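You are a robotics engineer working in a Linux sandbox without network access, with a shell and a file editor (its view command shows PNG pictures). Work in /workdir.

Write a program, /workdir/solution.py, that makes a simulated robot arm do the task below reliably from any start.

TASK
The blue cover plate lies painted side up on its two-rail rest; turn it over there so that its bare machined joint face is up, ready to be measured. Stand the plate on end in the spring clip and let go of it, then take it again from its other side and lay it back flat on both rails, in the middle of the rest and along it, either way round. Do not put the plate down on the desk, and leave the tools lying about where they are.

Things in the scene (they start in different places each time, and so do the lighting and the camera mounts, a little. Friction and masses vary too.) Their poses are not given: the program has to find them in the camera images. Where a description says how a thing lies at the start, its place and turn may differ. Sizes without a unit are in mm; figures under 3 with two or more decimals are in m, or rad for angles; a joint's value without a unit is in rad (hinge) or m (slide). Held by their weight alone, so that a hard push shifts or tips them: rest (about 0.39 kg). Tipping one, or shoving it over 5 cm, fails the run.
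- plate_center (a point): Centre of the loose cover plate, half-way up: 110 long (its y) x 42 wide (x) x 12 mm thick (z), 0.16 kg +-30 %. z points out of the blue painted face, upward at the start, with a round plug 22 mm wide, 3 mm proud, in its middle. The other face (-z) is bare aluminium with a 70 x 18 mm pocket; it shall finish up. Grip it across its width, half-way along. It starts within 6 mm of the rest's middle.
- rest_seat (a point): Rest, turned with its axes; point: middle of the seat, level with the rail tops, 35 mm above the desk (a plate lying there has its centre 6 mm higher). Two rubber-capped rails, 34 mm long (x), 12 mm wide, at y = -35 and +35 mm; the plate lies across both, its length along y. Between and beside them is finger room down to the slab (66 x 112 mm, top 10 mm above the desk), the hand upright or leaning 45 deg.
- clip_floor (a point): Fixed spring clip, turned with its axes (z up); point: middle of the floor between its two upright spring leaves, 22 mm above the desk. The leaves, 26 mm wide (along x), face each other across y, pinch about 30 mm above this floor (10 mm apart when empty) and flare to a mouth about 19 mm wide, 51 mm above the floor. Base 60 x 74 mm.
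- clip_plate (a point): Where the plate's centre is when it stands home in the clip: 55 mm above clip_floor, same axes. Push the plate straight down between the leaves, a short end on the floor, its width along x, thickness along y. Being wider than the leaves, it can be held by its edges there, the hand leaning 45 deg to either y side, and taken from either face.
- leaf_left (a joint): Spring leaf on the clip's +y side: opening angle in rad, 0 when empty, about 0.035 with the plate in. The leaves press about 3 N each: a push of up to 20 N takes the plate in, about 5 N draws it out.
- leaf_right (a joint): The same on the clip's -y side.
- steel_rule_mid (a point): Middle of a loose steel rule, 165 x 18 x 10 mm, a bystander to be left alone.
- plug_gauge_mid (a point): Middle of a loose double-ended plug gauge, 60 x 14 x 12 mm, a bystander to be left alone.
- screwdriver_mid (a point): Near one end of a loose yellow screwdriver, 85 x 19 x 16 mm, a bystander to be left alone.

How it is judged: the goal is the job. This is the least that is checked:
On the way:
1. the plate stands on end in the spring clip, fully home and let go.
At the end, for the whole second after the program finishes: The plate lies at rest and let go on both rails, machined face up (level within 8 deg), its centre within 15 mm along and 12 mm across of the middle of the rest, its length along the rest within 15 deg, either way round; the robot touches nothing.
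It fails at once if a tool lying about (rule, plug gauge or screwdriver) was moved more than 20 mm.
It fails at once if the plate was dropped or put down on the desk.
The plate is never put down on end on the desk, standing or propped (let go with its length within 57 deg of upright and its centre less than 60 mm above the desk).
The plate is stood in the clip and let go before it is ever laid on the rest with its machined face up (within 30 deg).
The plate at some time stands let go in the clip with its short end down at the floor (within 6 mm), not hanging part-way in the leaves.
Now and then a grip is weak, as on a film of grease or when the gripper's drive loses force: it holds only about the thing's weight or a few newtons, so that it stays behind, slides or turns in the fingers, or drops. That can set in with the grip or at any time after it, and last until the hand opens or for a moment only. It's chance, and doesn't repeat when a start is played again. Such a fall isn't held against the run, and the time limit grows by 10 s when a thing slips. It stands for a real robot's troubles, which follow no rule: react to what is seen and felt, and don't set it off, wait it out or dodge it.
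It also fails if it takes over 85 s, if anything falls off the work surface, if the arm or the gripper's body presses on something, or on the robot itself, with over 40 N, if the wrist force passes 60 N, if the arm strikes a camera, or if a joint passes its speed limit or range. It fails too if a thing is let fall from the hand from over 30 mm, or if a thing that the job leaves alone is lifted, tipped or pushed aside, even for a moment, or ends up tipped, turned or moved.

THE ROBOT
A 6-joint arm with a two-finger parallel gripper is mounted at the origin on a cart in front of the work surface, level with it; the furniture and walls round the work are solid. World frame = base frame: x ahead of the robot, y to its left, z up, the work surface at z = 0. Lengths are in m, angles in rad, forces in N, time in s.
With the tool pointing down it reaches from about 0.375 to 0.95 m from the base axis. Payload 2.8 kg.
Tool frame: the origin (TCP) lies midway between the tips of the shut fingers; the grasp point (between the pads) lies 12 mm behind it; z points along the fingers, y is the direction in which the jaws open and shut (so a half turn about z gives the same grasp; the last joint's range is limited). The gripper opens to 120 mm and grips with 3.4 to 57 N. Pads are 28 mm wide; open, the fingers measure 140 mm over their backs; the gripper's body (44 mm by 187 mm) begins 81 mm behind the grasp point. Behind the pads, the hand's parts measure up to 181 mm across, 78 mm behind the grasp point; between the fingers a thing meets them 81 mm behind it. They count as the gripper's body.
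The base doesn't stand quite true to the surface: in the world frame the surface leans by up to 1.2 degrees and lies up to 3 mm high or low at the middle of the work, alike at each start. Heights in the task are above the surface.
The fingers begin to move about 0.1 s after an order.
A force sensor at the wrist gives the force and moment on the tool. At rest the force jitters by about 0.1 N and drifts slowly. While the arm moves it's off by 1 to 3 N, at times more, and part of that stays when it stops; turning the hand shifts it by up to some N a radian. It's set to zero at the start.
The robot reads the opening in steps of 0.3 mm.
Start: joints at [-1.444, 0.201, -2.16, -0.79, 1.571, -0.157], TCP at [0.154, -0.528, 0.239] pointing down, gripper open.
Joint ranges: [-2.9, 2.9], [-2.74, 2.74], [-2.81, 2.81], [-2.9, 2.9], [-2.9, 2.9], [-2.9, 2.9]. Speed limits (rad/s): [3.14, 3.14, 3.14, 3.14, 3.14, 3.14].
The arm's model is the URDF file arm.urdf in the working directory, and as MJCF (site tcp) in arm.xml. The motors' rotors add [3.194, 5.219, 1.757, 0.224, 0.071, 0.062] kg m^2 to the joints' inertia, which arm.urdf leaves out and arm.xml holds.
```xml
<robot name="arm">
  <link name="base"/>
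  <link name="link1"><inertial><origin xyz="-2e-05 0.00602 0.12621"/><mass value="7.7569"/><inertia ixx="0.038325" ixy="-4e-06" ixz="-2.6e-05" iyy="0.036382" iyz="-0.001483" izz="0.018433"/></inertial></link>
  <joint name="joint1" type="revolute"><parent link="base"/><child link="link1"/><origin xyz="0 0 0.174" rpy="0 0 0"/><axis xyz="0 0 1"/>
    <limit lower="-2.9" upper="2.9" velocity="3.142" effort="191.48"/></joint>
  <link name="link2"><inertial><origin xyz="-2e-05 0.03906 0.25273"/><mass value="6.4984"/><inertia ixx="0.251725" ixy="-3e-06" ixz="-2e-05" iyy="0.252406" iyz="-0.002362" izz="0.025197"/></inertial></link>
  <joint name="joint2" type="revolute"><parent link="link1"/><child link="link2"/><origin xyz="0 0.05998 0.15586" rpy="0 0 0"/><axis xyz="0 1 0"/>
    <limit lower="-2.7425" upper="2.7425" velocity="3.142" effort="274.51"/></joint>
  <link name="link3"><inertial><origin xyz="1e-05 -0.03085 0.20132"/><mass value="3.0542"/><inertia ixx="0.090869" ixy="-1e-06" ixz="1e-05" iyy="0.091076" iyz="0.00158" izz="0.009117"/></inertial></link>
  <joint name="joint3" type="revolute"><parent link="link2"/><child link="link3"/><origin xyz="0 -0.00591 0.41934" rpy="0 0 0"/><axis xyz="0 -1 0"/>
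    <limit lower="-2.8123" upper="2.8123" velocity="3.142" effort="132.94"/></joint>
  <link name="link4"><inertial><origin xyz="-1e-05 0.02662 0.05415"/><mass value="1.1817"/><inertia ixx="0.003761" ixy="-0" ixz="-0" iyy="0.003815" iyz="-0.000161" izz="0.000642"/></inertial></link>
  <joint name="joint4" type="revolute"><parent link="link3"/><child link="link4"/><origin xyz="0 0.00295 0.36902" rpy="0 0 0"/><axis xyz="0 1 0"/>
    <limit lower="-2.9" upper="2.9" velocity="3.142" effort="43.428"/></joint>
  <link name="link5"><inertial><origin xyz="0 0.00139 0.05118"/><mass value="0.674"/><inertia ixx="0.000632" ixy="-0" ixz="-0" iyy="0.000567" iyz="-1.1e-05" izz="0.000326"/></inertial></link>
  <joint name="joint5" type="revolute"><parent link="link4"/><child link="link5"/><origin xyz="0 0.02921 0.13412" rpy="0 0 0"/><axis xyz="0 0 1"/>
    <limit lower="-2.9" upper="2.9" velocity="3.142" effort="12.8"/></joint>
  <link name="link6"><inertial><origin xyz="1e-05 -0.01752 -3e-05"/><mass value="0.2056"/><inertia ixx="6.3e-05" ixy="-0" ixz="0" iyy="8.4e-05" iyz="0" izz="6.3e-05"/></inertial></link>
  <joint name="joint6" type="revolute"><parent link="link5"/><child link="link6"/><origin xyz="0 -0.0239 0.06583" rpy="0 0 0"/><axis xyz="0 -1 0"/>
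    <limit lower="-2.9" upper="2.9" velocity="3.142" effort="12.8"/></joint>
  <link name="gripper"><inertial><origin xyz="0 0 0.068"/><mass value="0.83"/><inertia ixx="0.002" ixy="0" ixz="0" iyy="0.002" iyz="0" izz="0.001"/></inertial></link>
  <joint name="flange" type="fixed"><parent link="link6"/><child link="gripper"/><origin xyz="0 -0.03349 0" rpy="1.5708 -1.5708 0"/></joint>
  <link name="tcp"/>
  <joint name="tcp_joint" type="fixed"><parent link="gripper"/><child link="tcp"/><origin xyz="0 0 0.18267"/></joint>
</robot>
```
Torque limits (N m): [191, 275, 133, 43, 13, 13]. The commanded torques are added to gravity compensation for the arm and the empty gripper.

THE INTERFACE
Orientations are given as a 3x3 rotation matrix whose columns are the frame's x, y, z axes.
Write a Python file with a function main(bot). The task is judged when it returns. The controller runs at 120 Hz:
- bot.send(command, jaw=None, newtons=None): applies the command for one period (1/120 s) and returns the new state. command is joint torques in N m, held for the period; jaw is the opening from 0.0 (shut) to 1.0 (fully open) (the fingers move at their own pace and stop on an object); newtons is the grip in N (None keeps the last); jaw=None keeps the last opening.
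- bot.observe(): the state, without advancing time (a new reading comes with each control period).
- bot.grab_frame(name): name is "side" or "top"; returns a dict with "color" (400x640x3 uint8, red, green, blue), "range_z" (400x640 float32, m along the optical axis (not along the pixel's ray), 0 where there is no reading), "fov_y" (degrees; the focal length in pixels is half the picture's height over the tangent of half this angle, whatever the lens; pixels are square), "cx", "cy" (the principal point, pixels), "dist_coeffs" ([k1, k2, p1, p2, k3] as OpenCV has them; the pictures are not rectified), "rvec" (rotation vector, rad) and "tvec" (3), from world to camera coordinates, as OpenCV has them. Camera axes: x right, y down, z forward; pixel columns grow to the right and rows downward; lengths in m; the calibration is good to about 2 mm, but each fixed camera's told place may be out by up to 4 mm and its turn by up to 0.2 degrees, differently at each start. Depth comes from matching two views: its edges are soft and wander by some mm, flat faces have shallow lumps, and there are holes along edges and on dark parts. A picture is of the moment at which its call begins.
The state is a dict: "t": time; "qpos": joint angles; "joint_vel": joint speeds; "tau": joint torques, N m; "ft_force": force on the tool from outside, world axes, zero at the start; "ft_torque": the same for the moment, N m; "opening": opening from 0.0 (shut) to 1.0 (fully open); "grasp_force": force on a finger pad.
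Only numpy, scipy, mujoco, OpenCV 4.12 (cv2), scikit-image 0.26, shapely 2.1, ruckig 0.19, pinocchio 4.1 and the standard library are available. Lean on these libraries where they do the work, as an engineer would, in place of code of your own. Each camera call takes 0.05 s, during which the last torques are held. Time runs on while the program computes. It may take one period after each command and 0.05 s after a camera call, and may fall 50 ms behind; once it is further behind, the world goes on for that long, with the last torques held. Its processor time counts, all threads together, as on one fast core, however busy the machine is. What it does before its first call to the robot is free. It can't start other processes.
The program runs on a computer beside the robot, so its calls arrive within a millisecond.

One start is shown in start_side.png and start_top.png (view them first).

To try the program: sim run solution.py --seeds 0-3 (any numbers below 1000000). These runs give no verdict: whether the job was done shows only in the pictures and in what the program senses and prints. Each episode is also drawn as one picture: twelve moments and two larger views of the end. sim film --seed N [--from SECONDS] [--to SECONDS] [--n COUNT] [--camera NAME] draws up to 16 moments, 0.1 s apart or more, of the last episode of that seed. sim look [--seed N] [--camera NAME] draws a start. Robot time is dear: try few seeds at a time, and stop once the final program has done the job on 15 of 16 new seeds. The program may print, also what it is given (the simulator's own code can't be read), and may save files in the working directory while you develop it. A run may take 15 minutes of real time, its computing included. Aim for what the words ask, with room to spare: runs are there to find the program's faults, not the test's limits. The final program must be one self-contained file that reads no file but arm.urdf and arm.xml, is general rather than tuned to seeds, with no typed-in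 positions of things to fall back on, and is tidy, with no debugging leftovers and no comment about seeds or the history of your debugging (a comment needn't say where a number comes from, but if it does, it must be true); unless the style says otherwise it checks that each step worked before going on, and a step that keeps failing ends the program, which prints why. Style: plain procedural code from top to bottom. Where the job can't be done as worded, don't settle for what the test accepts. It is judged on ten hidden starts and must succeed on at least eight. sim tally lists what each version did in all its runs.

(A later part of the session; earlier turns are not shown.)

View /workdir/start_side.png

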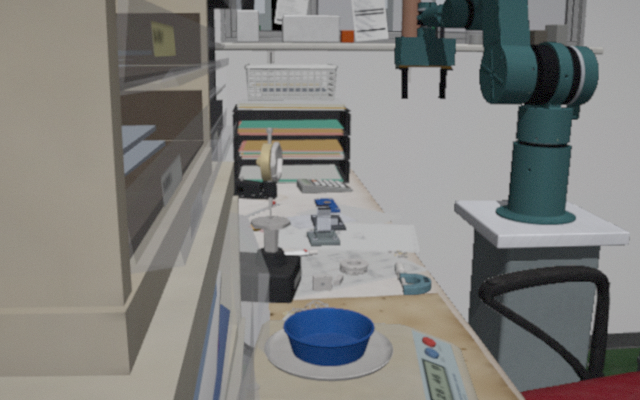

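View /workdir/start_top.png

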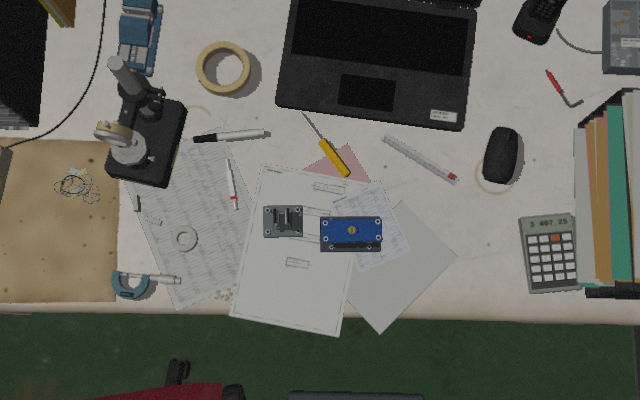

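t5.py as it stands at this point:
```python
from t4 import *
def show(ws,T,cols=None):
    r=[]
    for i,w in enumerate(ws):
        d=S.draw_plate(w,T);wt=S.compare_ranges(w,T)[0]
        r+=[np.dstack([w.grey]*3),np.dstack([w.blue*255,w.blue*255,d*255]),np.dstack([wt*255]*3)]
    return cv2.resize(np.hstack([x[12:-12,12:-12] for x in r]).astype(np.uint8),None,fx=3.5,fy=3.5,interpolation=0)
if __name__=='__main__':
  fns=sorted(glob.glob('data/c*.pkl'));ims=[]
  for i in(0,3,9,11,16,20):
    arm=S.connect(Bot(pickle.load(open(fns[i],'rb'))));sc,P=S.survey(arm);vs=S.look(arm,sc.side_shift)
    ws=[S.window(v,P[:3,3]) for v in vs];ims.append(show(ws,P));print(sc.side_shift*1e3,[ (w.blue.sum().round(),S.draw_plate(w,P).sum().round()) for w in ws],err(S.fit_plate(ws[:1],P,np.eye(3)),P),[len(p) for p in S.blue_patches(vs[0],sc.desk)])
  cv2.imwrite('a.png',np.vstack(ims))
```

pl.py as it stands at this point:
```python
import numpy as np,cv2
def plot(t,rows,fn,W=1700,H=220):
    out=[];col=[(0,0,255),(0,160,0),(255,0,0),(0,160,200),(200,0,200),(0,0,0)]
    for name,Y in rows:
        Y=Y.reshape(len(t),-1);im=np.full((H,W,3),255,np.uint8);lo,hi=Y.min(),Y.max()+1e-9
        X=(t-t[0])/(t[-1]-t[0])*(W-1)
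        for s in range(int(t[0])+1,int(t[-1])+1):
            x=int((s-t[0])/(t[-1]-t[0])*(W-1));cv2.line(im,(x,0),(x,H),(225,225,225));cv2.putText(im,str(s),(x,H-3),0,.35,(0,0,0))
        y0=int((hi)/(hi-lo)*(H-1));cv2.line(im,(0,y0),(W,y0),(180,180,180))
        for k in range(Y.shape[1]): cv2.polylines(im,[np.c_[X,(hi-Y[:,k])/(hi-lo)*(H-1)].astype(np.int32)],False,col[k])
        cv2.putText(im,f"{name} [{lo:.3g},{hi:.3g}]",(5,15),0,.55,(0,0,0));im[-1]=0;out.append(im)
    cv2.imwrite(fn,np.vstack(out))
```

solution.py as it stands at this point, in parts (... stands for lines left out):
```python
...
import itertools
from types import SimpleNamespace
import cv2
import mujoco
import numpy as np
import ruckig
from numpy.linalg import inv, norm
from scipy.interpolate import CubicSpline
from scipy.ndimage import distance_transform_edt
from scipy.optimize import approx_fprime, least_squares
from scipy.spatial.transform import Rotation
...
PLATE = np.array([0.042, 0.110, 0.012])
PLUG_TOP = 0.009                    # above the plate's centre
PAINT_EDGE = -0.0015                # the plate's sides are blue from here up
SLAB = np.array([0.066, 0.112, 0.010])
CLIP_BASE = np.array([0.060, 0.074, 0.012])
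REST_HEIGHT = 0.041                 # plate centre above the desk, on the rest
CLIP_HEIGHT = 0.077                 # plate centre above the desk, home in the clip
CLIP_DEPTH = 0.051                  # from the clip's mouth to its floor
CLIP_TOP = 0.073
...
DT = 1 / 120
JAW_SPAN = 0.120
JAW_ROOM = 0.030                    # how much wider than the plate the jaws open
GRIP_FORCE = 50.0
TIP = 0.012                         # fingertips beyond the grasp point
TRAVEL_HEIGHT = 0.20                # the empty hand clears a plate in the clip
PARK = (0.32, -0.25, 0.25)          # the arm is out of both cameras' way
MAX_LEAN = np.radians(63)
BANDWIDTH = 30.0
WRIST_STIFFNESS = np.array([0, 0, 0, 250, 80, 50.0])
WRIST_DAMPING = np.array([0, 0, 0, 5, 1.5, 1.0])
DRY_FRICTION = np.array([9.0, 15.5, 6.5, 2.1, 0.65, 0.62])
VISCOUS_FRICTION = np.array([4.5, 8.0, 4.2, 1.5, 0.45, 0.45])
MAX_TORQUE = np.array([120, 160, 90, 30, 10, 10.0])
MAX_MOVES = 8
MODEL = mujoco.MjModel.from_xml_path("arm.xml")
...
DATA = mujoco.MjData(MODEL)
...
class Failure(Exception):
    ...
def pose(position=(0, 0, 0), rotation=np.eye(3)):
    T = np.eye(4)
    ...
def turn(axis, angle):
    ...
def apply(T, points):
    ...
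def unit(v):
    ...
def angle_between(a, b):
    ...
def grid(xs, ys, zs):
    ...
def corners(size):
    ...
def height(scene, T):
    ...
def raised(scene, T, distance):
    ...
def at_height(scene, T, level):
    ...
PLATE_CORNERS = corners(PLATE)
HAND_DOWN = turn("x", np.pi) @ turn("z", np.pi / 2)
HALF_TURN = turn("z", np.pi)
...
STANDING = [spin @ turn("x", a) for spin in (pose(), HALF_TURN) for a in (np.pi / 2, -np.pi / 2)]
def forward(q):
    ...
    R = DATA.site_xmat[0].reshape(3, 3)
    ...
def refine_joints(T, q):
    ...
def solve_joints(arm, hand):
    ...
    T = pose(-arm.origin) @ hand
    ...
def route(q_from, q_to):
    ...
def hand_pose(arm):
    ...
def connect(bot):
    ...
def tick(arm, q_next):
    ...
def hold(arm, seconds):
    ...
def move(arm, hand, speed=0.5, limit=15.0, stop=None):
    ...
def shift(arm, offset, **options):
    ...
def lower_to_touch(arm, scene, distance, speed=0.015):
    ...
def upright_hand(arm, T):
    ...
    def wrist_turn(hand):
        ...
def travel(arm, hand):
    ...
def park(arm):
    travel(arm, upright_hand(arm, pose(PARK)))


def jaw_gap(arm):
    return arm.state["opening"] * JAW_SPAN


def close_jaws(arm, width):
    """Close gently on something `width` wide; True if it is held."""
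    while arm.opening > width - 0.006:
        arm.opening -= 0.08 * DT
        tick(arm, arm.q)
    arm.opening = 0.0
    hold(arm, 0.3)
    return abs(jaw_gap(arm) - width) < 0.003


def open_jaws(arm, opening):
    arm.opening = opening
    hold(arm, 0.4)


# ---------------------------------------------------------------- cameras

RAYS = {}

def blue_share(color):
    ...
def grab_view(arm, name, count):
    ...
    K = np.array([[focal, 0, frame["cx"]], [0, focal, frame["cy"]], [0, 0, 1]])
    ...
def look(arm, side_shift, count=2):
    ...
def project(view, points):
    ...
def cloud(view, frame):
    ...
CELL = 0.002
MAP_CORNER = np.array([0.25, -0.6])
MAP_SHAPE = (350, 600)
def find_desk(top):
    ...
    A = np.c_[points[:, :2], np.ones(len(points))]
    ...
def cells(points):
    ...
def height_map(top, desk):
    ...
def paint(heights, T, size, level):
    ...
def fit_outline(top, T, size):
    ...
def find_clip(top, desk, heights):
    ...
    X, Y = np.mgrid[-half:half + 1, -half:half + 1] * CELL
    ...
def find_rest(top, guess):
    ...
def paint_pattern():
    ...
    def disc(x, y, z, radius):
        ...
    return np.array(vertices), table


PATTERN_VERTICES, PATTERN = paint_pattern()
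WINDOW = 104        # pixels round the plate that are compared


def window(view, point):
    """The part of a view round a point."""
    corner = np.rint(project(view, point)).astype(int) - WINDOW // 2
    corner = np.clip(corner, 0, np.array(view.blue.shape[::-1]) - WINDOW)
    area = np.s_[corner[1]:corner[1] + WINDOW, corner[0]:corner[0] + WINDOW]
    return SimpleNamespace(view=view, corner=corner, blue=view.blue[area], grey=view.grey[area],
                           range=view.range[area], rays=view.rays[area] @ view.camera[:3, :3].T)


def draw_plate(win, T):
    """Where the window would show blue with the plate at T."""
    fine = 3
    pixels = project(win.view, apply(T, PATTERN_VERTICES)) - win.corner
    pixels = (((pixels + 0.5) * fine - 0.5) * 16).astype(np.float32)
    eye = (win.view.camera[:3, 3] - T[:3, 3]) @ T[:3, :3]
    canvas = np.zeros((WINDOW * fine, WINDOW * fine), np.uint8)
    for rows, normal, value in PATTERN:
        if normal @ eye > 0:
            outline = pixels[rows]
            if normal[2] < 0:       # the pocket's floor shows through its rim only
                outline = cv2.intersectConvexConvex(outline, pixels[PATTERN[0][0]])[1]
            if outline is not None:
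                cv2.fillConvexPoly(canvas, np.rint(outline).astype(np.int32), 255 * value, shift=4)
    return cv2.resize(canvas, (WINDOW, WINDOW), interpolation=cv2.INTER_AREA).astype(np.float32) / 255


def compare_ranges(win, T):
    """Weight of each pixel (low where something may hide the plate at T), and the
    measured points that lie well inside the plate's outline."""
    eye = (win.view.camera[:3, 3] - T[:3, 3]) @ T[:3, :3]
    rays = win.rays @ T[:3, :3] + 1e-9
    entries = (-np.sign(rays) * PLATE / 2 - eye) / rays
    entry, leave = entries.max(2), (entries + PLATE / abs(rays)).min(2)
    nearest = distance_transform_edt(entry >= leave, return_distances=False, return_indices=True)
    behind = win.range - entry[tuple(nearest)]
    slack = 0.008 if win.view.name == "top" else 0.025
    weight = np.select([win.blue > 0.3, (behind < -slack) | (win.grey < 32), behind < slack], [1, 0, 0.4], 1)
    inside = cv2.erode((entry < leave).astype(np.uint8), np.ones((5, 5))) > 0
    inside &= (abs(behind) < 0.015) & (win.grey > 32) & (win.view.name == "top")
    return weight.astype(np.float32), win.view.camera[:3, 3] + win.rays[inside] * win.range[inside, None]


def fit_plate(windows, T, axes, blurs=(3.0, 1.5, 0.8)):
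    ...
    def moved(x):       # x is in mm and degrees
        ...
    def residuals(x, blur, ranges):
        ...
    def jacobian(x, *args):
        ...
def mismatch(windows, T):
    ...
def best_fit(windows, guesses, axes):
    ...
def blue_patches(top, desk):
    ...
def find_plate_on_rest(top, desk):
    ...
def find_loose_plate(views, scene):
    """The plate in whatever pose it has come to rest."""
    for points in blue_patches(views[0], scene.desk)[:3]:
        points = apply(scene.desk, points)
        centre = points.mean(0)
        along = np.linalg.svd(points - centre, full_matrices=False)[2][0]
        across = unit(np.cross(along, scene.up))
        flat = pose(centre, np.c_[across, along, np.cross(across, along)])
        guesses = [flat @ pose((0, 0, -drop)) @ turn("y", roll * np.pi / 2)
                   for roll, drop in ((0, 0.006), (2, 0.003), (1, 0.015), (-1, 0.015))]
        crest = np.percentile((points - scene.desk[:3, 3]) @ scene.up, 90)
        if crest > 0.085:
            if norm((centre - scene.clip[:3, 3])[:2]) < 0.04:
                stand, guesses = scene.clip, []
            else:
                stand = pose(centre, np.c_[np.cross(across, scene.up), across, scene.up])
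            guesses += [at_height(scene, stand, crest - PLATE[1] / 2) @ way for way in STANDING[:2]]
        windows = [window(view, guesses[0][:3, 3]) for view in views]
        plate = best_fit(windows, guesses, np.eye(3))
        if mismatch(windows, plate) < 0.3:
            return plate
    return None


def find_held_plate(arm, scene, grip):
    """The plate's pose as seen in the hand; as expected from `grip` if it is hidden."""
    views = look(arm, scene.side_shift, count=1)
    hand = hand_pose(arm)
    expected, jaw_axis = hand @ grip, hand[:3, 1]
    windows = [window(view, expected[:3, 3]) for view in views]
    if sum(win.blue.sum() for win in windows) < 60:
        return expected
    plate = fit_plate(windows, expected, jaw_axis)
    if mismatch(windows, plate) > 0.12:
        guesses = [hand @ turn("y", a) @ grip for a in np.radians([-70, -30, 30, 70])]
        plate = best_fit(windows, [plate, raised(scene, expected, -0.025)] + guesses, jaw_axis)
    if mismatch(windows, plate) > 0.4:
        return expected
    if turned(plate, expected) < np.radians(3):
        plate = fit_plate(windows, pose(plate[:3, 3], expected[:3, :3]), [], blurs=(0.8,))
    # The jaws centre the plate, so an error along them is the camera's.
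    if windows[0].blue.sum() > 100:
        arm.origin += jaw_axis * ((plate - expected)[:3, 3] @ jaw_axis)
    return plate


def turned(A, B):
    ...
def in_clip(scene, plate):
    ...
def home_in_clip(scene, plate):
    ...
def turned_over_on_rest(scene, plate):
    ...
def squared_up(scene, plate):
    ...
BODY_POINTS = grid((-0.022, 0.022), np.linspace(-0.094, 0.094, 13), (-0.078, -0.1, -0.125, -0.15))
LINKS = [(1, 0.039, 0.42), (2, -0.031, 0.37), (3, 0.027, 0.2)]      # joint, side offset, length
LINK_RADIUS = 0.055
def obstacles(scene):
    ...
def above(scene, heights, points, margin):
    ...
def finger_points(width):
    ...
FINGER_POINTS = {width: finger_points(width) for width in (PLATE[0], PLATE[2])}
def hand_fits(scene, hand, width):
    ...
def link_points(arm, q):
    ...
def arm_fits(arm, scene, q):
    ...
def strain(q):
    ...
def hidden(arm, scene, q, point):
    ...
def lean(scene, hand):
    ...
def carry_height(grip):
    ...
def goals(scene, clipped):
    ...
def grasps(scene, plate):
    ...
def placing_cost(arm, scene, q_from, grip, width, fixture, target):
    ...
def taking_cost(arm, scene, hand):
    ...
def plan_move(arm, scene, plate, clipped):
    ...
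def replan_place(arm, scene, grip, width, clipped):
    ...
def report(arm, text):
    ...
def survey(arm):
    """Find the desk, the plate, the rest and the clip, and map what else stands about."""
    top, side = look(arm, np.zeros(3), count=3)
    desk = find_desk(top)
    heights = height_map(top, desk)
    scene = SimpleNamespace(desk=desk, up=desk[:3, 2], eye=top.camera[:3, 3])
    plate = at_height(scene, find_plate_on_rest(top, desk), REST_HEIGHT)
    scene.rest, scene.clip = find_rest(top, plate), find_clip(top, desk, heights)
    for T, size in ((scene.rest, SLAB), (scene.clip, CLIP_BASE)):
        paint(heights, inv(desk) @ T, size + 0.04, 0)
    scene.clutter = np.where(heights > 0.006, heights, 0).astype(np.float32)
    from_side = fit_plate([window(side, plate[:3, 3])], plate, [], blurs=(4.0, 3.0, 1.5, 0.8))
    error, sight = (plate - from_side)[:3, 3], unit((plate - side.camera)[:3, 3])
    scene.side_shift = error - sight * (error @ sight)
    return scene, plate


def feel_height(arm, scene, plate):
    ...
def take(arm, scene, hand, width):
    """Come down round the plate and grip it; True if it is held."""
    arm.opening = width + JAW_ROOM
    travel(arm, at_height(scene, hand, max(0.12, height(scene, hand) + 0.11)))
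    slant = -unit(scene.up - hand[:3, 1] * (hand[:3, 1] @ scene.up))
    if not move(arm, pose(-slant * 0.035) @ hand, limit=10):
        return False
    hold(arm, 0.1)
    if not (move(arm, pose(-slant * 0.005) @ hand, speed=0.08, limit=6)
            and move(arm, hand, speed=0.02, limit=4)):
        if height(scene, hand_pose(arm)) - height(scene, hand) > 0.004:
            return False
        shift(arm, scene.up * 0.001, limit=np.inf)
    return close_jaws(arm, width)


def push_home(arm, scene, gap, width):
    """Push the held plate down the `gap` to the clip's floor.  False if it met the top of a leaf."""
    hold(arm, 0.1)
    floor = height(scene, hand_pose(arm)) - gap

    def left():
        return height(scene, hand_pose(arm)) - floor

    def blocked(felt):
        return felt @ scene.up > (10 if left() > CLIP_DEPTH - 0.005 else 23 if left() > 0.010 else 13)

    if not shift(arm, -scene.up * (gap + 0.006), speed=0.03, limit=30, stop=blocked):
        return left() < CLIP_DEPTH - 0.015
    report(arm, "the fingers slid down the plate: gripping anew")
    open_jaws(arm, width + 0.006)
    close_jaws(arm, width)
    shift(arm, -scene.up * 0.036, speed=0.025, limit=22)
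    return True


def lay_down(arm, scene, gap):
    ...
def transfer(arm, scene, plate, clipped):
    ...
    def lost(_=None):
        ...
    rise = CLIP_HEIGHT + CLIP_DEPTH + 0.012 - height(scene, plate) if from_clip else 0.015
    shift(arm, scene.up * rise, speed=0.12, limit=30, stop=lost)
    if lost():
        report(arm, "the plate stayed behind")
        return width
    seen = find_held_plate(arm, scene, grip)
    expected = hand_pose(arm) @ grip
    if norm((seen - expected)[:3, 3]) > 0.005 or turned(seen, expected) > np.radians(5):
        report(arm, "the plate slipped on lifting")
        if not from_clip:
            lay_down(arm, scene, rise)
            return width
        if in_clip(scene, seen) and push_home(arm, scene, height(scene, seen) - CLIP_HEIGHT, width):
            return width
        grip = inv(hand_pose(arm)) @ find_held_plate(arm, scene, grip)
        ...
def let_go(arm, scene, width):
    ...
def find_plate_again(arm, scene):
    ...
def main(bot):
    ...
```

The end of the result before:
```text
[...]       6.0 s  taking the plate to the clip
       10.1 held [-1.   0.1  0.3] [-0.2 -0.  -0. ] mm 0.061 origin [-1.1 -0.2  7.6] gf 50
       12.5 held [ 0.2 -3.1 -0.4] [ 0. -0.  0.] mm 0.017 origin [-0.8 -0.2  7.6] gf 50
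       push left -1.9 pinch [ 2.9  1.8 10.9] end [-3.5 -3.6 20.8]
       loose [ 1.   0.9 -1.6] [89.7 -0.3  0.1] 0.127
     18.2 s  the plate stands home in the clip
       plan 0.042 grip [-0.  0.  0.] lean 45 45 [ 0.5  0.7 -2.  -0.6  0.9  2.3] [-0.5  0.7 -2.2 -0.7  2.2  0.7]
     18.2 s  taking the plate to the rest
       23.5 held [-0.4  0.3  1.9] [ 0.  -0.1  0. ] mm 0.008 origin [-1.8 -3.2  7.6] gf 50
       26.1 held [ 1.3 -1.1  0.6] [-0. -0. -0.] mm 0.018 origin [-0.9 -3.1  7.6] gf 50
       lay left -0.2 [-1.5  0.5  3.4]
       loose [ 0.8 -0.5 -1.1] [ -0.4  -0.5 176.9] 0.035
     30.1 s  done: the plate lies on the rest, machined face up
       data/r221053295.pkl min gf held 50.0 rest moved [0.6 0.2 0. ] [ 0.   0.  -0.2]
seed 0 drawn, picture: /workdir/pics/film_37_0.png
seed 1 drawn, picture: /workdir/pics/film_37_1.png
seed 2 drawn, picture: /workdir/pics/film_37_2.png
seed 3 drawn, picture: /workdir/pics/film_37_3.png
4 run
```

```bash
cd /workdir; cat > rv.py <<'E'
import sys
from t5 import *
from pl import plot
def load(fn):
    L,FR,EV,sc=pickle.load(open(fn,'rb'));sc=NS(**sc);return L,FR,EV,sc
def views_at(FR,sc,t):
    i=max(k for k,f in enumerate(FR) if f[1]=='side' and f[0]<=t+.11);fr=[FR[i][2]];k=i-1
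    while FR[k][1]=='top' and k>=0: fr.insert(0,FR[k][2]);k-=1
    arm=S.connect(Bot(fr));return S.look(arm,sc.side_shift,len(fr)-1),arm
if __name__=='__main__':
    L,FR,EV,sc=load(sys.argv[1]);ims=[]
    for e in EV:
        vs,_=views_at(FR,sc,e[1]);T=e[2] if e[0]=='loose' else e[3]
        if T is None: T=sc.rest
        im=show([S.window(v,T[:3,3]) for v in vs],T);cv2.putText(im,f"{e[0]} {e[1]:.1f}",(5,20),0,.7,(0,0,255),2);ims.append(im)
    a,b=(int(x) for x in sys.argv[2:4]) if len(sys.argv)>2 else (0,7)
    cv2.imwrite('a.png',np.vstack(ims[a:b]))
    plot(L[:,0],[('err',L[:,1:7]-L[:,7:13]),('vel',L[:,13:19]),('tau',L[:,19:25]),('F',L[:,25:28]),('open',L[:,31]*120),('gf',L[:,32])],'b.png')
E
OMP_NUM_THREADS=1 python rv.py data/r221066809.pkl
```

View /workdir/a.png

View /workdir/b.png

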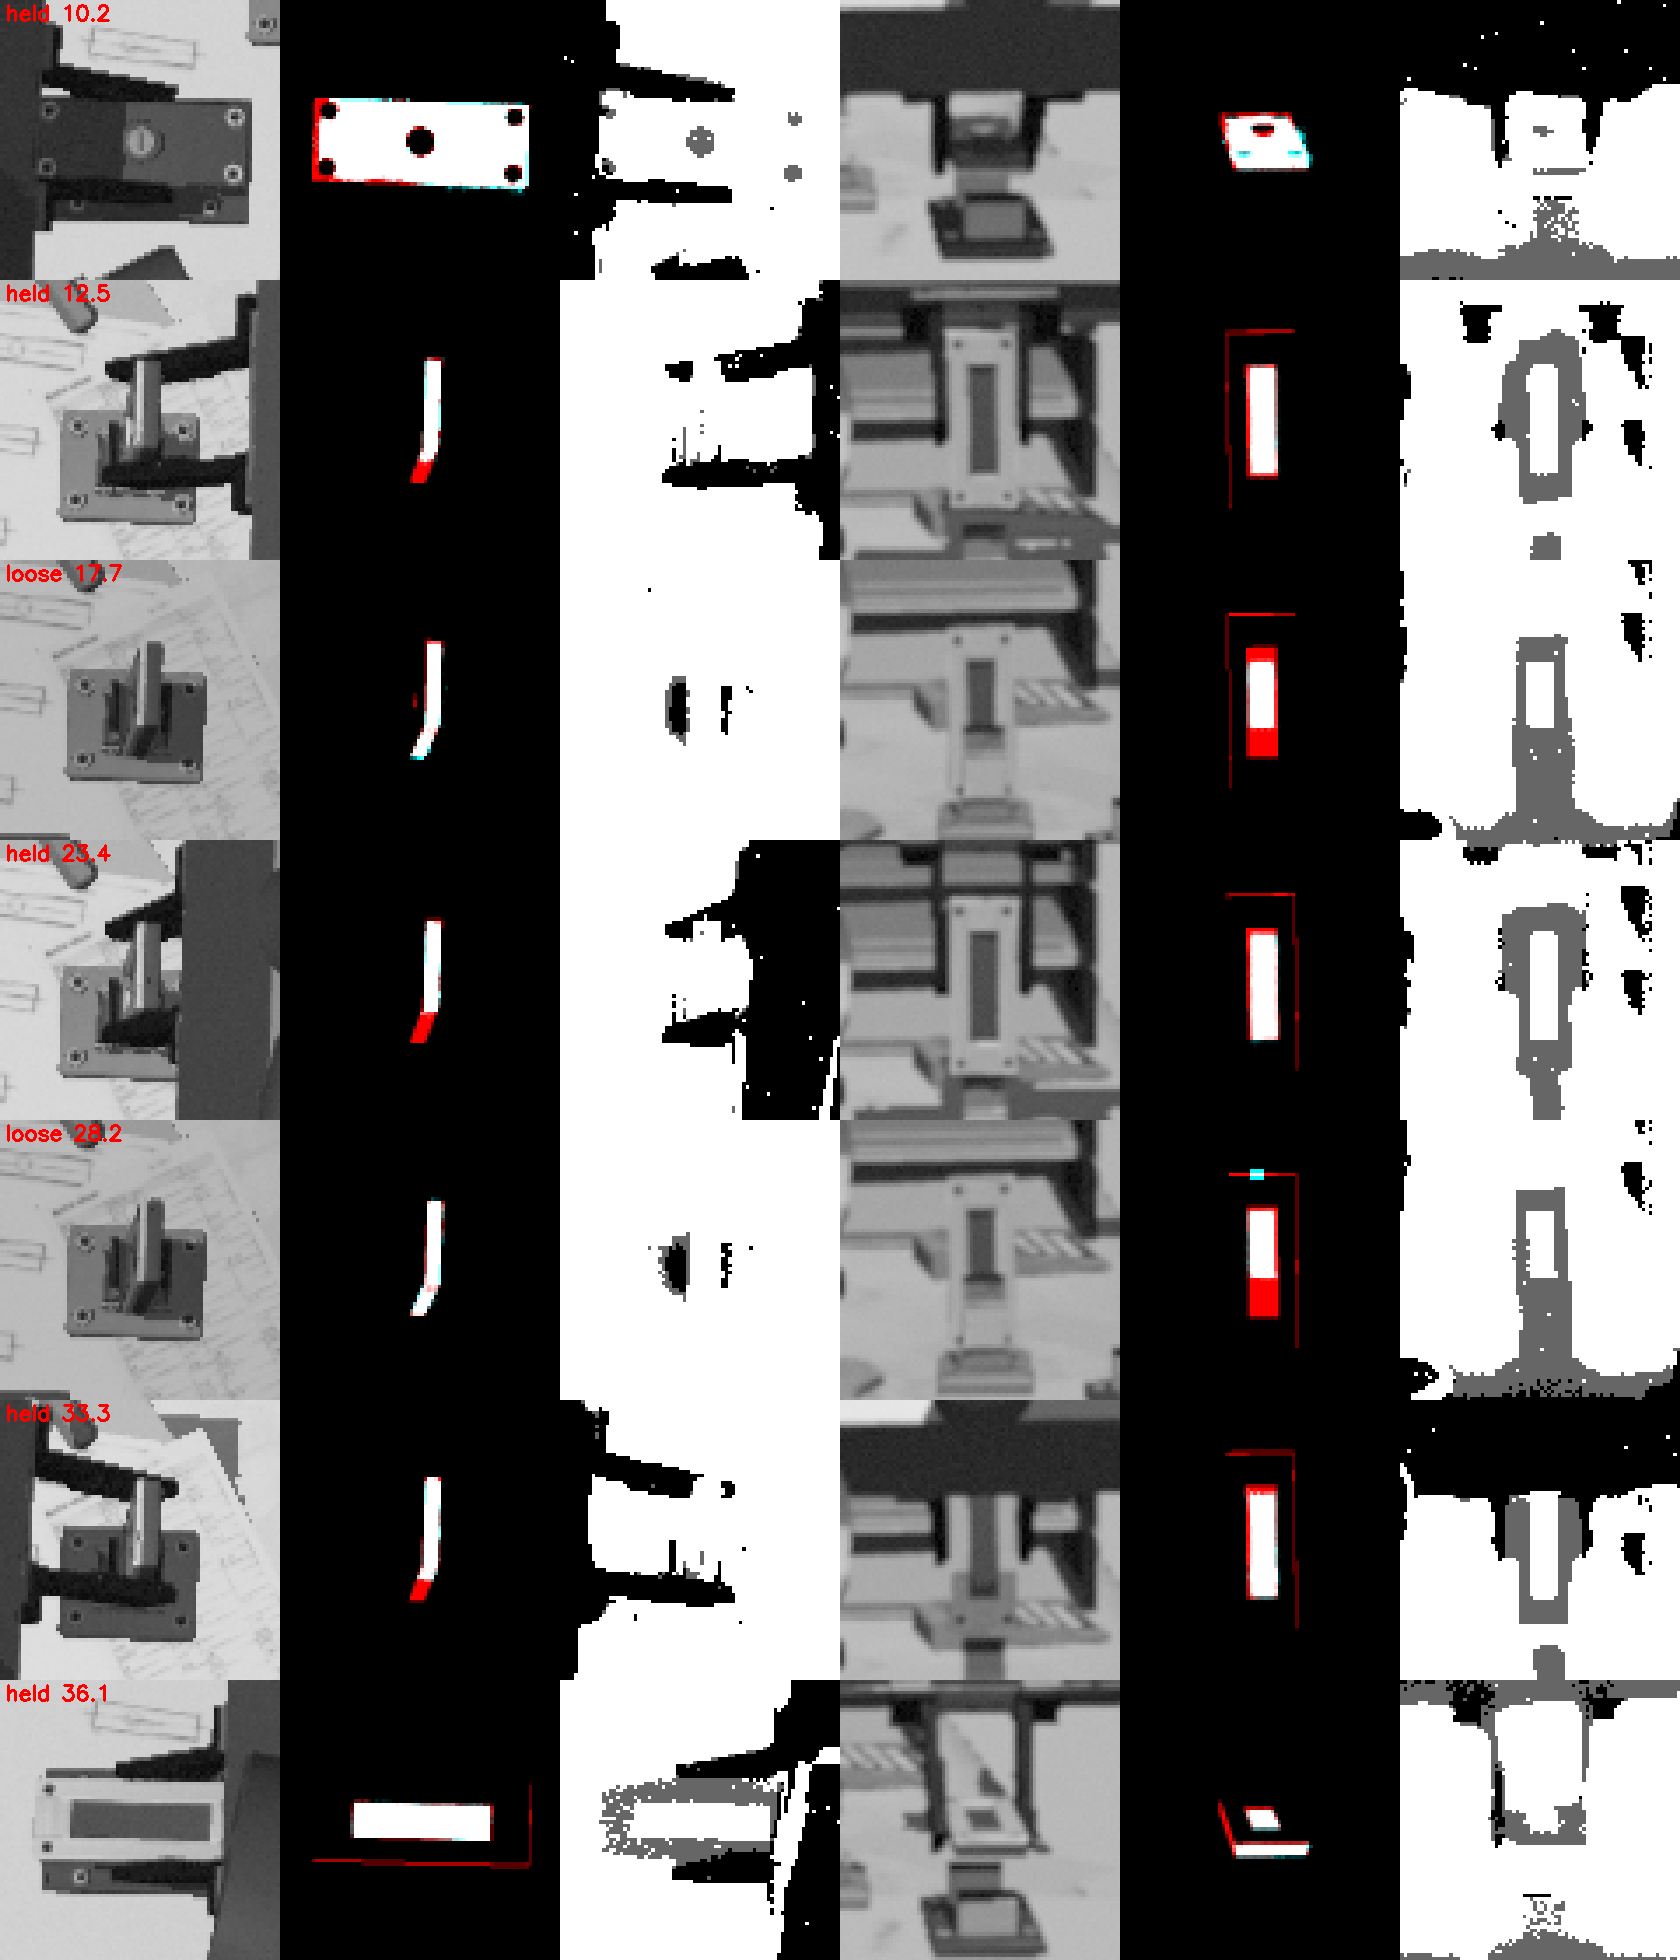

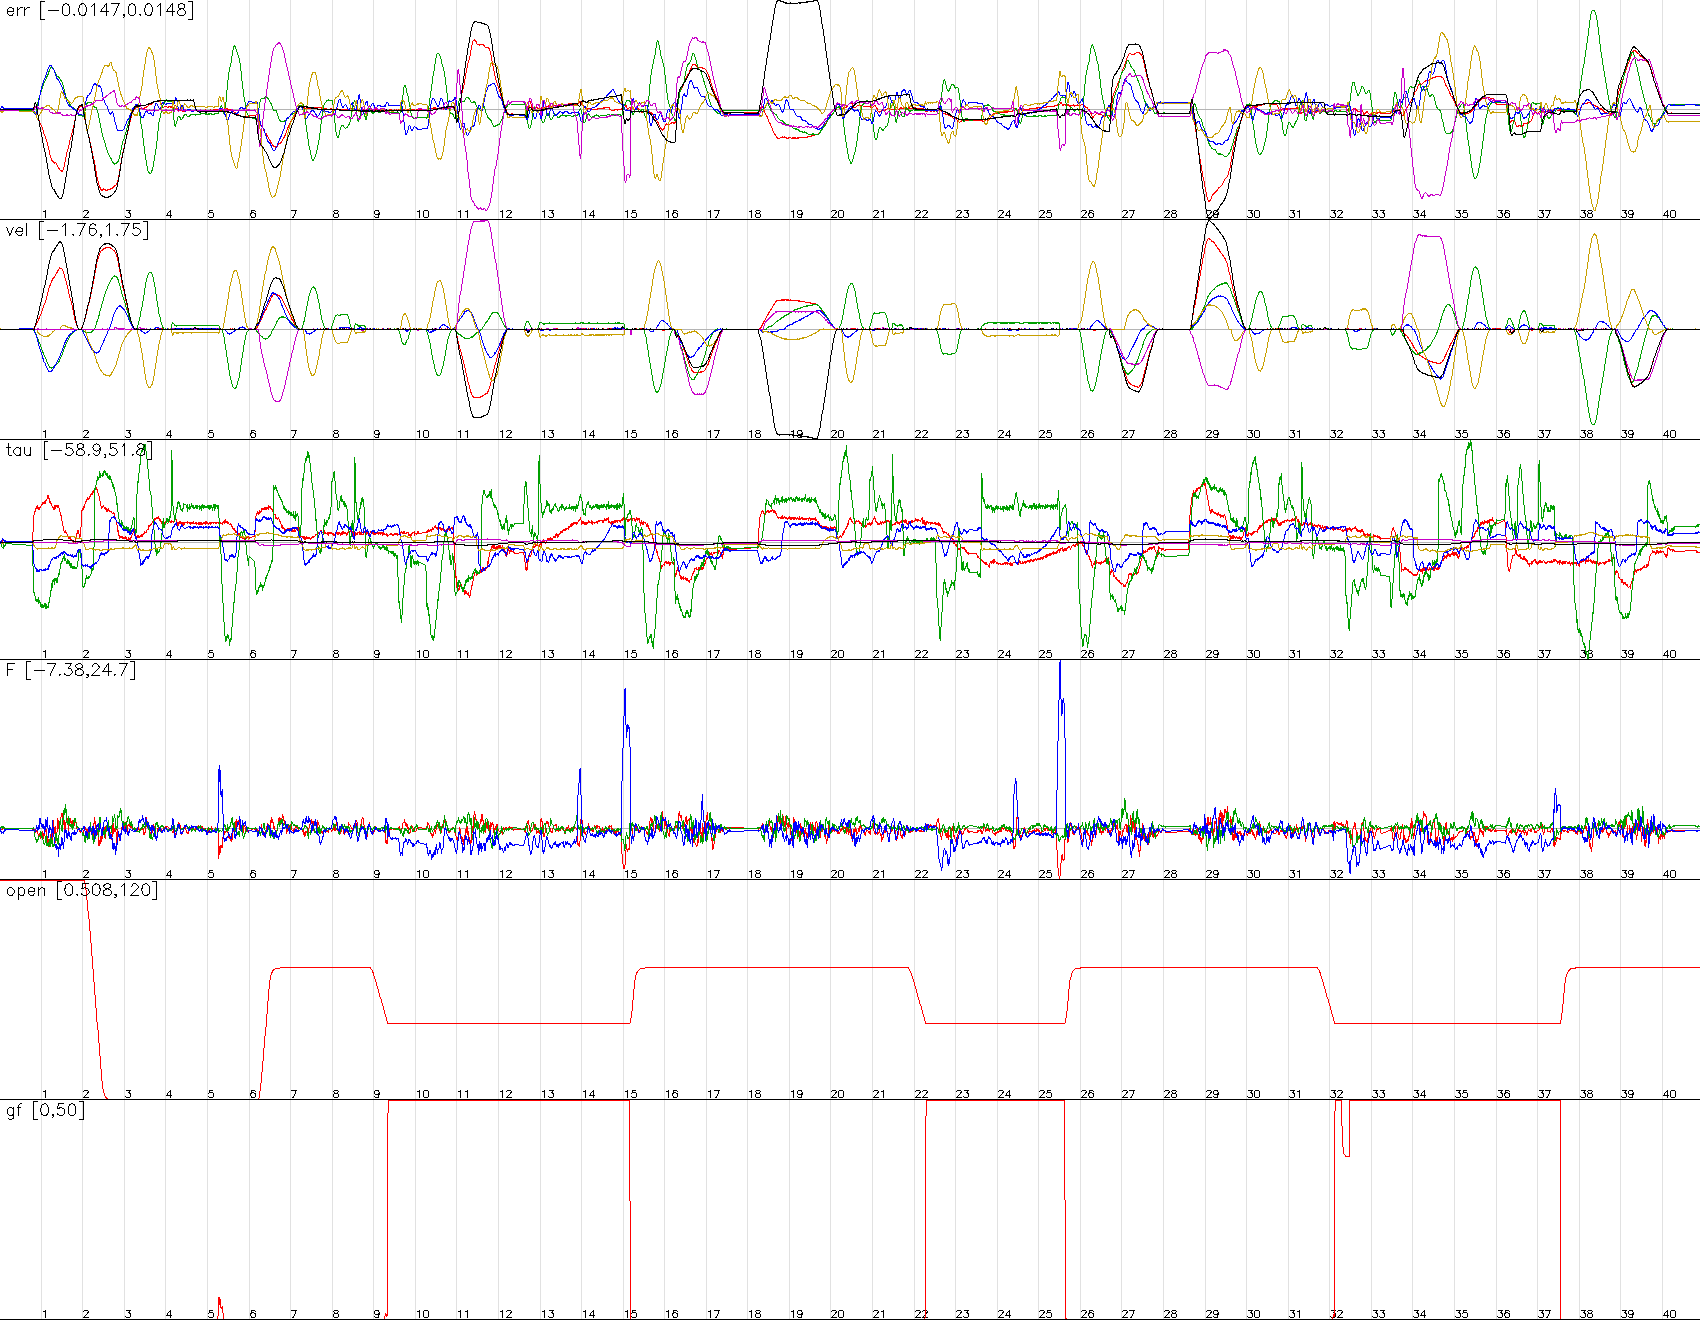

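```bash
cd /workdir; python - <<'E'
s=open('solution.py').read()
a=s.index("def window(");b=s.index("def draw_plate")
s=s[:a]+'''def ray_box(win, T, size):
    """Range at which each pixel's ray enters a box; infinite where it misses."""
    eye = (win.view.camera[:3, 3] - T[:3, 3]) @ T[:3, :3]
    rays = win.rays @ T[:3, :3] + 1e-9
    entries = (-np.sign(rays) * size / 2 - eye) / rays
    entry, leave = entries.max(2), (entries + size / abs(rays)).min(2)
    return np.where(entry < leave, entry, np.inf)


def window(view, point, clip=None):
    """The part of a view round a point, with the range to the clip's leaves."""
    corner = np.rint(project(view, point)).astype(int) - WINDOW // 2
    corner = np.clip(corner, 0, np.array(view.blue.shape[::-1]) - WINDOW)
    area = np.s_[corner[1]:corner[1] + WINDOW, corner[0]:corner[0] + WINDOW]
    win = SimpleNamespace(view=view, corner=corner, blue=view.blue[area], grey=view.grey[area],
                          range=view.range[area], rays=view.rays[area] @ view.camera[:3, :3].T, leaves=np.inf)
    if clip is not None:
        size = np.array([0.032, 0.009, CLIP_TOP + 0.005])
        win.leaves = np.minimum(*(ray_box(win, clip @ pose((0, y, size[2] / 2 - CLIP_HEIGHT)), size)
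                                  for y in (-0.0115, 0.0115)))
    return win


'''+s[b:]
a=s.index("    eye = (win.view.camera[:3, 3] - T[:3, 3]) @ T[:3, :3]\n    rays = win.rays @ T[:3, :3] + 1e-9\n    entries = (-np.sign(rays) * PLATE");b=s.index("    inside &= (abs(behind)")
s=s[:a]+'''    entry = ray_box(win, T, PLATE)
    surface = entry[tuple(distance_transform_edt(np.isinf(entry), return_distances=False, return_indices=True))]
    behind = win.range - surface
    slack = 0.008 if win.view.name == "top" else 0.025
    covered = (behind < -slack) | (win.leaves < surface) | (win.grey < 32)      # the fingers are black
    weight = np.select([win.blue > 0.3, covered, behind < slack], [1, 0, 0.5], 1)
    inside = cv2.erode(np.isfinite(entry).astype(np.uint8), np.ones((5, 5))) > 0
'''+s[b:]
s=s.replace("[window(view, guesses[0][:3, 3]) for","[window(view, guesses[0][:3, 3], scene.clip) for")
s=s.replace("[window(view, expected[:3, 3]) for","[window(view, expected[:3, 3], scene.clip) for")
s=s.replace("window(side, plate[:3, 3])]","window(side, plate[:3, 3], scene.clip)]")
s=s.replace('''def close_jaws(arm, width):
    """Close gently on something `width` wide; True if it is held."""
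    while arm.opening > width - 0.006:
        arm.opening -= 0.08 * DT
        tick(arm, arm.q)
    arm.opening = 0.0
    hold(arm, 0.3)
    return abs(jaw_gap(arm) - width) < 0.003


def open_jaws(arm, opening):
    arm.opening = opening
    hold(arm, 0.4)
''','''def grip_is_firm(arm):
    return arm.state["grasp_force"] > 0.4 * GRIP_FORCE


def open_jaws(arm, opening):
    arm.opening = opening
    hold(arm, 0.4)


def close_jaws(arm, width):
    """Close gently on something `width` wide; True if it is held firmly."""
    while arm.opening > width - 0.006:
        arm.opening -= 0.08 * DT
        tick(arm, arm.q)
    arm.opening = 0.0
    hold(arm, 0.3)
    return abs(jaw_gap(arm) - width) < 0.003 and grip_is_firm(arm)


def grip_anew(arm, width):
    open_jaws(arm, width + 0.008)
    return close_jaws(arm, width)
''')
s=s.replace('''    open_jaws(arm, width + 0.006)
    close_jaws(arm, width)
''','''    grip_anew(arm, width)
''')
s=s.replace('''    return close_jaws(arm, width)


def push_home''','''    return close_jaws(arm, width) or grip_anew(arm, width)


def push_home''')
s=s.replace('''    if norm((seen - expected)[:3, 3]) > 0.005 or turned(seen, expected) > np.radians(5):
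        report(arm, "the plate slipped on lifting")''','''    if norm((seen - expected)[:3, 3]) > 0.006 or turned(seen, expected) > np.radians(6) or not grip_is_firm(arm):
        report(arm, "the grip is not holding")''')
open('solution.py','w').write(s)
E
cat > t8.py <<'E'
from rv import *
for fn in sorted(glob.glob('data/r*.pkl')):
    L,FR,EV,sc=load(fn)
    for e in EV:
        if e[0]=='loose':
            vs,_=views_at(FR,sc,e[1]);T=S.find_loose_plate(vs,sc)
            if T is None: print(fn,e[1],None);continue
            l=S.inv(sc.clip if S.in_clip(sc,T) else sc.rest)@T
            print(fn,round(e[1],1),S.in_clip(sc,T),l[:3,3]*1e3,np.degrees(S.turned(T,S.squared_up(sc,T))).round(1),round(S.mismatch([S.window(v,T[:3,3],sc.clip) for v in vs],T),3))
E
OMP_NUM_THREADS=1 python t8.py
cat > f_drop.py <<'E'

_rng=np.random.default_rng()
F=dict(move=_rng.choice([1,2]),delay=_rng.uniform(.7,1.7),done=False)
def fault(j,n):
    held=[e for e in EV if e[0]=='held']
    if G.get('moves')==F['move'] and len(held)==2*F['move']-1 and not F['done']:
        dt=G['arm'].state['t']-held[-1][1]-F['delay']+(.4 if F['move']==2 else 0)
        if dt>.35: F['done']=True;print('   INJECTED DROP',F)
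        elif dt>0: return .39,n
    return j,n
E
cat solution.py wrap.py f_drop.py > devd.py; sim run devd.py --seeds 4-7
```

```text
data/r221052945.pkl 17.3 True [ 0.5  0.6 -2.6] 3.6 0.08
data/r221052945.pkl 29.1 False [ 1.3  1.2 -0.9] 1.6 0.028
data/r221053295.pkl 18.2 True [ 1.2  1.  -1.6] 1.5 0.042
data/r221053295.pkl 30.1 False [ 0.5  0.3 -1.1] 4.4 0.035
data/r221054204.pkl 17.9 True [ 1.4  0.2 -3.2] 1.6 0.051
data/r221054204.pkl 29.9 False [ 0.8  0.8 -0.7] 3.6 0.026
data/r221066809.pkl 17.7 True [ 0.8  1.1 -0.8] 1.4 0.031
data/r221066809.pkl 28.2 True [ 0.9  0.6 -1.6] 1.3 0.036
data/r221066809.pkl 40.5 False [ 0.5 -0.1 -1. ] 1.5 0.031
seed 4: ran (39.16 s, 2.07 s of it while the program computed)
  peaks (forces smoothed over 0.04 s; joint_speed as a share of its limit): {'wrist_N': 17.35, 'joint_speed': 0.57}
  printed:
       plan 0.042 grip [0. 0. 0.] lean 45 45 [ 0.5  0.7 -2.  -0.7  0.9  2.3] [-0.5  0.6 -2.2 -0.8  2.3  1. ]
      5.4 s  taking the plate to the clip
       9.6 held [-3.8  0.4  0.1] [-0.  0. -0.] mm 0.007 origin [-3.5  0.3 -4.5] gf 50
       11.9 held [ 0.5  0.3 -0.1] [ 0. -0. -0.] mm 0.016 origin [-3.   0.3 -4.5] gf 50
       push left 0.0 pinch [ 2.3  1.8 11.9] end [-4.  -0.9 21.7]
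       loose [ 1.3 -0.1 -2.2] [90.4 -0.6  0.6] 0.022
     17.1 s  the plate stands home in the clip
       plan 0.042 grip [ 0. -0.  0.] lean 45 45 [ 0.1  0.8 -2.2 -1.3  0.8  1.8] [-0.1  0.9 -2.4 -1.7  2.4  1.5]
     17.1 s  taking the plate to the rest
       22.1 held [-0.1 -0.   1.4] [-0. -0.  0.] mm 0.011 origin [-3.2  0.5 -4.5] gf 50
       INJECTED DROP {'move': np.int64(2), 'delay': 0.8493720626474117, 'done': True}
     23.6 s  the plate fell out of the fingers
       loose [  20.  -138.8  -33.2] [ 175.2   -1.7 -177. ] 0.026
       plan 0.042 grip [  0.  -15.   -4.5] lean 0 0 [-0.1  0.8 -2.4 -1.7  1.6  1.7] [ 0.2  0.7 -2.3 -1.5  1.6  1.9]
     25.9 s  taking the plate to the rest
       30.5 held [-1.1  0.9  1.6] [ 0. -0.  0.] mm 0.112 origin [-3.2  0.5 -4.5] gf 50
       33.1 held [-0.1  0.3  1.7] [-0.1 -0.1 -0. ] mm 0.087 origin [-3.7  0.5 -4.5] gf 50
       lay left 1.1 [-2.4 -0.5  4.8]
       loose [ 0.3  0.  -0.6] [ 179.5   -0.4 -177.9] 0.021
     37.4 s  done: the plate lies on the rest, machined face up
       data/r221179206.pkl min gf held 50.0 rest moved [ 0.6 -0.5  0. ] [ 0.   0.  -0.3]
seed 5: ran (40.58 s, 2.19 s of it while the program computed)
  peaks (forces smoothed over 0.04 s; joint_speed as a share of its limit): {'wrist_N': 18.39, 'joint_speed': 0.57}
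  printed:
       plan 0.042 grip [0. 0. 0.] lean 45 45 [-0.6  0.7 -2.2 -0.8  2.2  0.8] [ 0.4  0.7 -2.1 -0.7  0.9  2.2]
      5.4 s  taking the plate to the clip
       9.6 held [-1.6  0.1  0.2] [0. 0. 0.] mm 0.008 origin [-1.3 -0.  -0. ] gf 50
       INJECTED DROP {'move': np.int64(1), 'delay': 1.0950454366074966, 'done': True}
     11.7 s  the plate fell out of the fingers
       loose [-54.9  93.8 -33.5] [ 157.    -1.9 -177.5] 0.031
       plan 0.042 grip [  0.    0.  -10.9] lean 45 45 [ 0.2  0.8 -2.3 -1.   0.9  2.3] [-0.2  0.8 -2.4 -1.5  2.4  1.4]
     14.1 s  taking the plate to the clip
       19.0 held [-0.   0.3  0.5] [ 0.   0.1 -0. ] mm 0.016 origin [-1.  -0.2 -0. ] gf 50
       21.5 held [-0.5  0.2  0.4] [-0.  0. -0.] mm 0.026 origin [-1.4 -0.1 -0. ] gf 50
       push left 0.9 pinch [2.4 2.3 8.5] end [-4.7 -4.6 21.1]
       loose [ 2.3  1.  -0.8] [-89.8  -0.5   0.3] 0.027
     27.0 s  the plate stands home in the clip
       plan 0.042 grip [-0.  0.  0.] lean 45 45 [-0.2  0.8 -2.4 -1.5  2.4  1.4] [ 0.   1.  -2.3 -1.8  0.8  1.5]
     27.0 s  taking the plate to the rest
       32.2 held [ 0.2 -0.1  1.5] [ 0. -0. -0.] mm 0.024 origin [-1.3  0.  -0. ] gf 50
       34.8 held [-0.   1.4  0.4] [-0. -0. -0.] mm 0.017 origin [-1.4  0.  -0. ] gf 50
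       lay left -0.2 [-0.6  2.1  3.6]
       loose [ 0.8 -1.6 -1. ] [ -0.8  -1.  177. ] 0.028
     38.9 s  done: the plate lies on the rest, machined face up
       data/r221181751.pkl min gf held 50.0 rest moved [ 0.7 -0.4  0. ] [-0.  -0.   0.1]
seed 6: ran (39.25 s, 2.23 s of it while the program computed)
  peaks (forces smoothed over 0.04 s; joint_speed as a share of its limit): {'wrist_N': 14.84, 'joint_speed': 0.57}
  printed:
       plan 0.042 grip [-0.  0. -0.] lean 45 45 [ 0.4  0.8 -2.2 -1.   0.9  2.1] [-0.5  0.6 -2.2 -0.8  2.2  0.9]
      6.1 s  taking the plate to the clip
       10.2 held [0.3 0.4 0.6] [-0.   0.1 -0. ] mm 0.005 origin [0.6 0.  4.5] gf 50
       12.5 held [-0.5 -0.9  0.9] [0. 0. 0.] mm 0.052 origin [ 0.1 -0.   4.5] gf 50
       push left -0.9 pinch [2.5 1.3 9.7] end [-3.1 -1.1 18.9]
       loose [3.6 0.8 0.4] [90.6 -3.1  2. ] 0.103
     17.7 s  the plate stands home in the clip
       plan 0.042 grip [0. 0. 0.] lean 37 53 [ 0.1  0.8 -2.3 -1.5  0.9  1.6] [-0.2  0.8 -2.4 -1.3  2.4  1.1]
     17.7 s  taking the plate to the rest
       22.6 held [ 0.1 -0.4  0.3] [-0. -0.  0.] mm 0.044 origin [ 0.  -1.   4.5] gf 50
       INJECTED DROP {'move': np.int64(2), 'delay': 0.714162287005888, 'done': True}
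     24.0 s  the plate fell out of the fingers
       loose [ 2.  -1.8 31.1] [92.1 -5.6  2.2] 0.149
       plan 0.042 grip [-0. -0.  0.] lean 45 43 [ 0.1  0.7 -2.3 -1.3  0.8  1.8] [-0.2  0.8 -2.4 -1.4  2.3  1.2]
     26.1 s  taking the plate to the rest
       30.9 held [ 0.5 -0.5  3.1] [-0.  -0.1  0. ] mm 0.038 origin [ 0.2 -1.   4.5] gf 50
       33.5 held [-0.1 -2.1  4.2] [-3.2 -0.3 -0.1] mm 0.041 origin [-0.2 -1.   4.5] gf 50
     33.5 s  the plate has shifted in the fingers
       lay left 6.1 [-1.1 -1.6  7.5]
       loose [ 1.2  0.6 -0.3] [ -0.8   0.6 176.5] 0.035
     37.5 s  done: the plate lies on the rest, machined face up
       data/r221184391.pkl min gf held 37.3 rest moved [0.5 0.2 0. ] [ 0.  0. -0.]
seed 7: stopped at 64.04 s: the program stopped with an error, or used up its computing time (64.04 s, 3.91 s of it while the program computed)
  peaks (forces smoothed over 0.04 s; joint_speed as a share of its limit): {'wrist_N': 19.6, 'joint_speed': 0.57}
  printed:
    Traceback (most recent call last):
      File "/workdir/devd.py", line 1076, in main
        pickle.dump((L,FRAMES,EV,{k:v for k,v in vars(sc).items() if k!='maps'} if sc else None),open(fn,'wb'))
        ~~~~~~~~~~~^^^^^^^^^^^^^^^^^^^^^^^^^^^^^^^^^^^^^^^^^^^^^^^^^^^^^^^^^^^^^^^^^^^^^^^^^^^^^^^^^^^^^^^^^^^^
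    OSError: [Errno 27] File too large
       plan 0.042 grip [0. 0. 0.] lean 45 45 [ 0.2  0.9 -2.3 -1.5  0.8  1.8] [-0.2  0.6 -2.4 -1.   2.3  0.9]
      5.5 s  taking the plate to the clip
       9.6 held [ 1.6  0.  -0.2] [-0. -0.  0.] mm 0.006 origin [ 1.5 -0.   1.3] gf 50
       11.9 held [ 0.   0.2 -2.4] [-0.  0.  0.] mm 0.107 origin [ 1.6 -0.   1.3] gf 50
       push left -1.4 pinch [3.1 2.7 9.6] end [-6.1 -3.6 24.1]
       loose [-41.2 157.4  32.5] [93.8 16.3 -2.3] 0.169
       plan 0.042 grip [ 0.  0. -0.] lean 23 26 [ 0.4  0.7 -2.4 -1.5  1.2 -1.5] [ 0.4  0.7 -2.5 -1.6  1.1 -1.5]
     17.3 s  taking the plate to the clip
       22.7 held [-0.7 -0.3  2.1] [0. 0. 0.] mm 0.054 origin [ 0.8 -0.   1.3] gf 49
       24.0 held [ -2.5   0.6 -22.2] [-7.5 -2.5 -0.2] mm 0.117 origin [-1.9 -0.9  1.2] gf 0
     24.0 s  the plate has shifted in the fingers
     24.6 s  the plate fell out of the fingers
       loose [-95.2 248.1 -35.7] [ 5.   1.1 -4.2] 0.007
       plan 0.042 grip [ 0.   0.  13.9] lean 45 45 [ 0.7  0.8 -2.2 -0.9  0.9 -0.8] [-0.2  0.6 -2.4 -0.9  2.2 -2.2]
     26.9 s  taking the plate to the clip
       31.9 held [ 3.4  0.8 -2.4] [-0.   0.1 -0. ] mm 0.013 origin [ 1.9 -0.5  1.3] gf 50
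       34.3 held [-1.5  1.7 -2.2] [-0.  0.  0.] mm 0.113 origin [ 1.1 -0.8  1.3] gf 50
       push left -1.7 pinch [2.1 2.3 8.5] end [-2.9 -5.4 22.4]
       loose [-41.4 158.1  33. ] [94.4 15.3 -2.5] 0.2
       plan 0.042 grip [0. 0. 0.] lean 23 27 [ 0.4  0.7 -2.4 -1.5  1.2 -1.5] [ 0.4  0.7 -2.4 -1.6  1.1 -1.5]
     40.3 s  taking the plate to the clip
       45.2 held [ 0.8 -0.1  1.8] [ 0.  0. -0.] mm 0.084 origin [ 1.8 -0.6  1.3] gf 49
       46.5 held [-0.2 -3.4  4.7] [-3.8 -1.3 -0.1] mm 0.076 origin [ 0.6 -1.   1.2] gf 49
     46.5 s  the plate has shifted in the fingers
       push left 1.3 pinch [2.3 1.6 8.3] end [-5.6  1.2 20.9]
       loose [2.8 2.9 0. ] [92.9  1.3 -0.8] 0.147
     52.0 s  the plate stands home in the clip
       plan 0.042 grip [ 0. -0.  0.] lean 45 45 [ 0.5  0.7 -2.4 -1.4  0.8 -1.3] [-0.5  0.7 -2.3 -1.   2.3 -2.2]
     52.0 s  taking the plate to the rest
       57.2 held [ 1.4 -2.1 -0.7] [-0.  0.  0.] mm 0.096 origin [ 1.  -0.8  1.2] gf 50
       59.7 held [ 0.3  2.2 -1.1] [-4.7 -0.1 -0.1] mm 0.058 origin [ 1.2 -0.8  1.2] gf 50
     59.7 s  the plate has shifted in the fingers
       lay left 5.1 [-2.7 -0.3  4.5]
       loose [ 1.1  0.4 -1.9] [ -1.3  -0.6 177.6] 0.043
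     63.6 s  done: the plate lies on the rest, machined face up
       data/r221222013.pkl min gf held 17.9 rest moved [0.3 0.5 0. ] [-0.  -0.   0.1]
seed 4 drawn, picture: /workdir/pics/film_41_4.png
seed 5 drawn, picture: /workdir/pics/film_41_5.png
seed 6 drawn, picture: /workdir/pics/film_41_6.png
seed 7 drawn, picture: /workdir/pics/film_41_7.png
4 run
```

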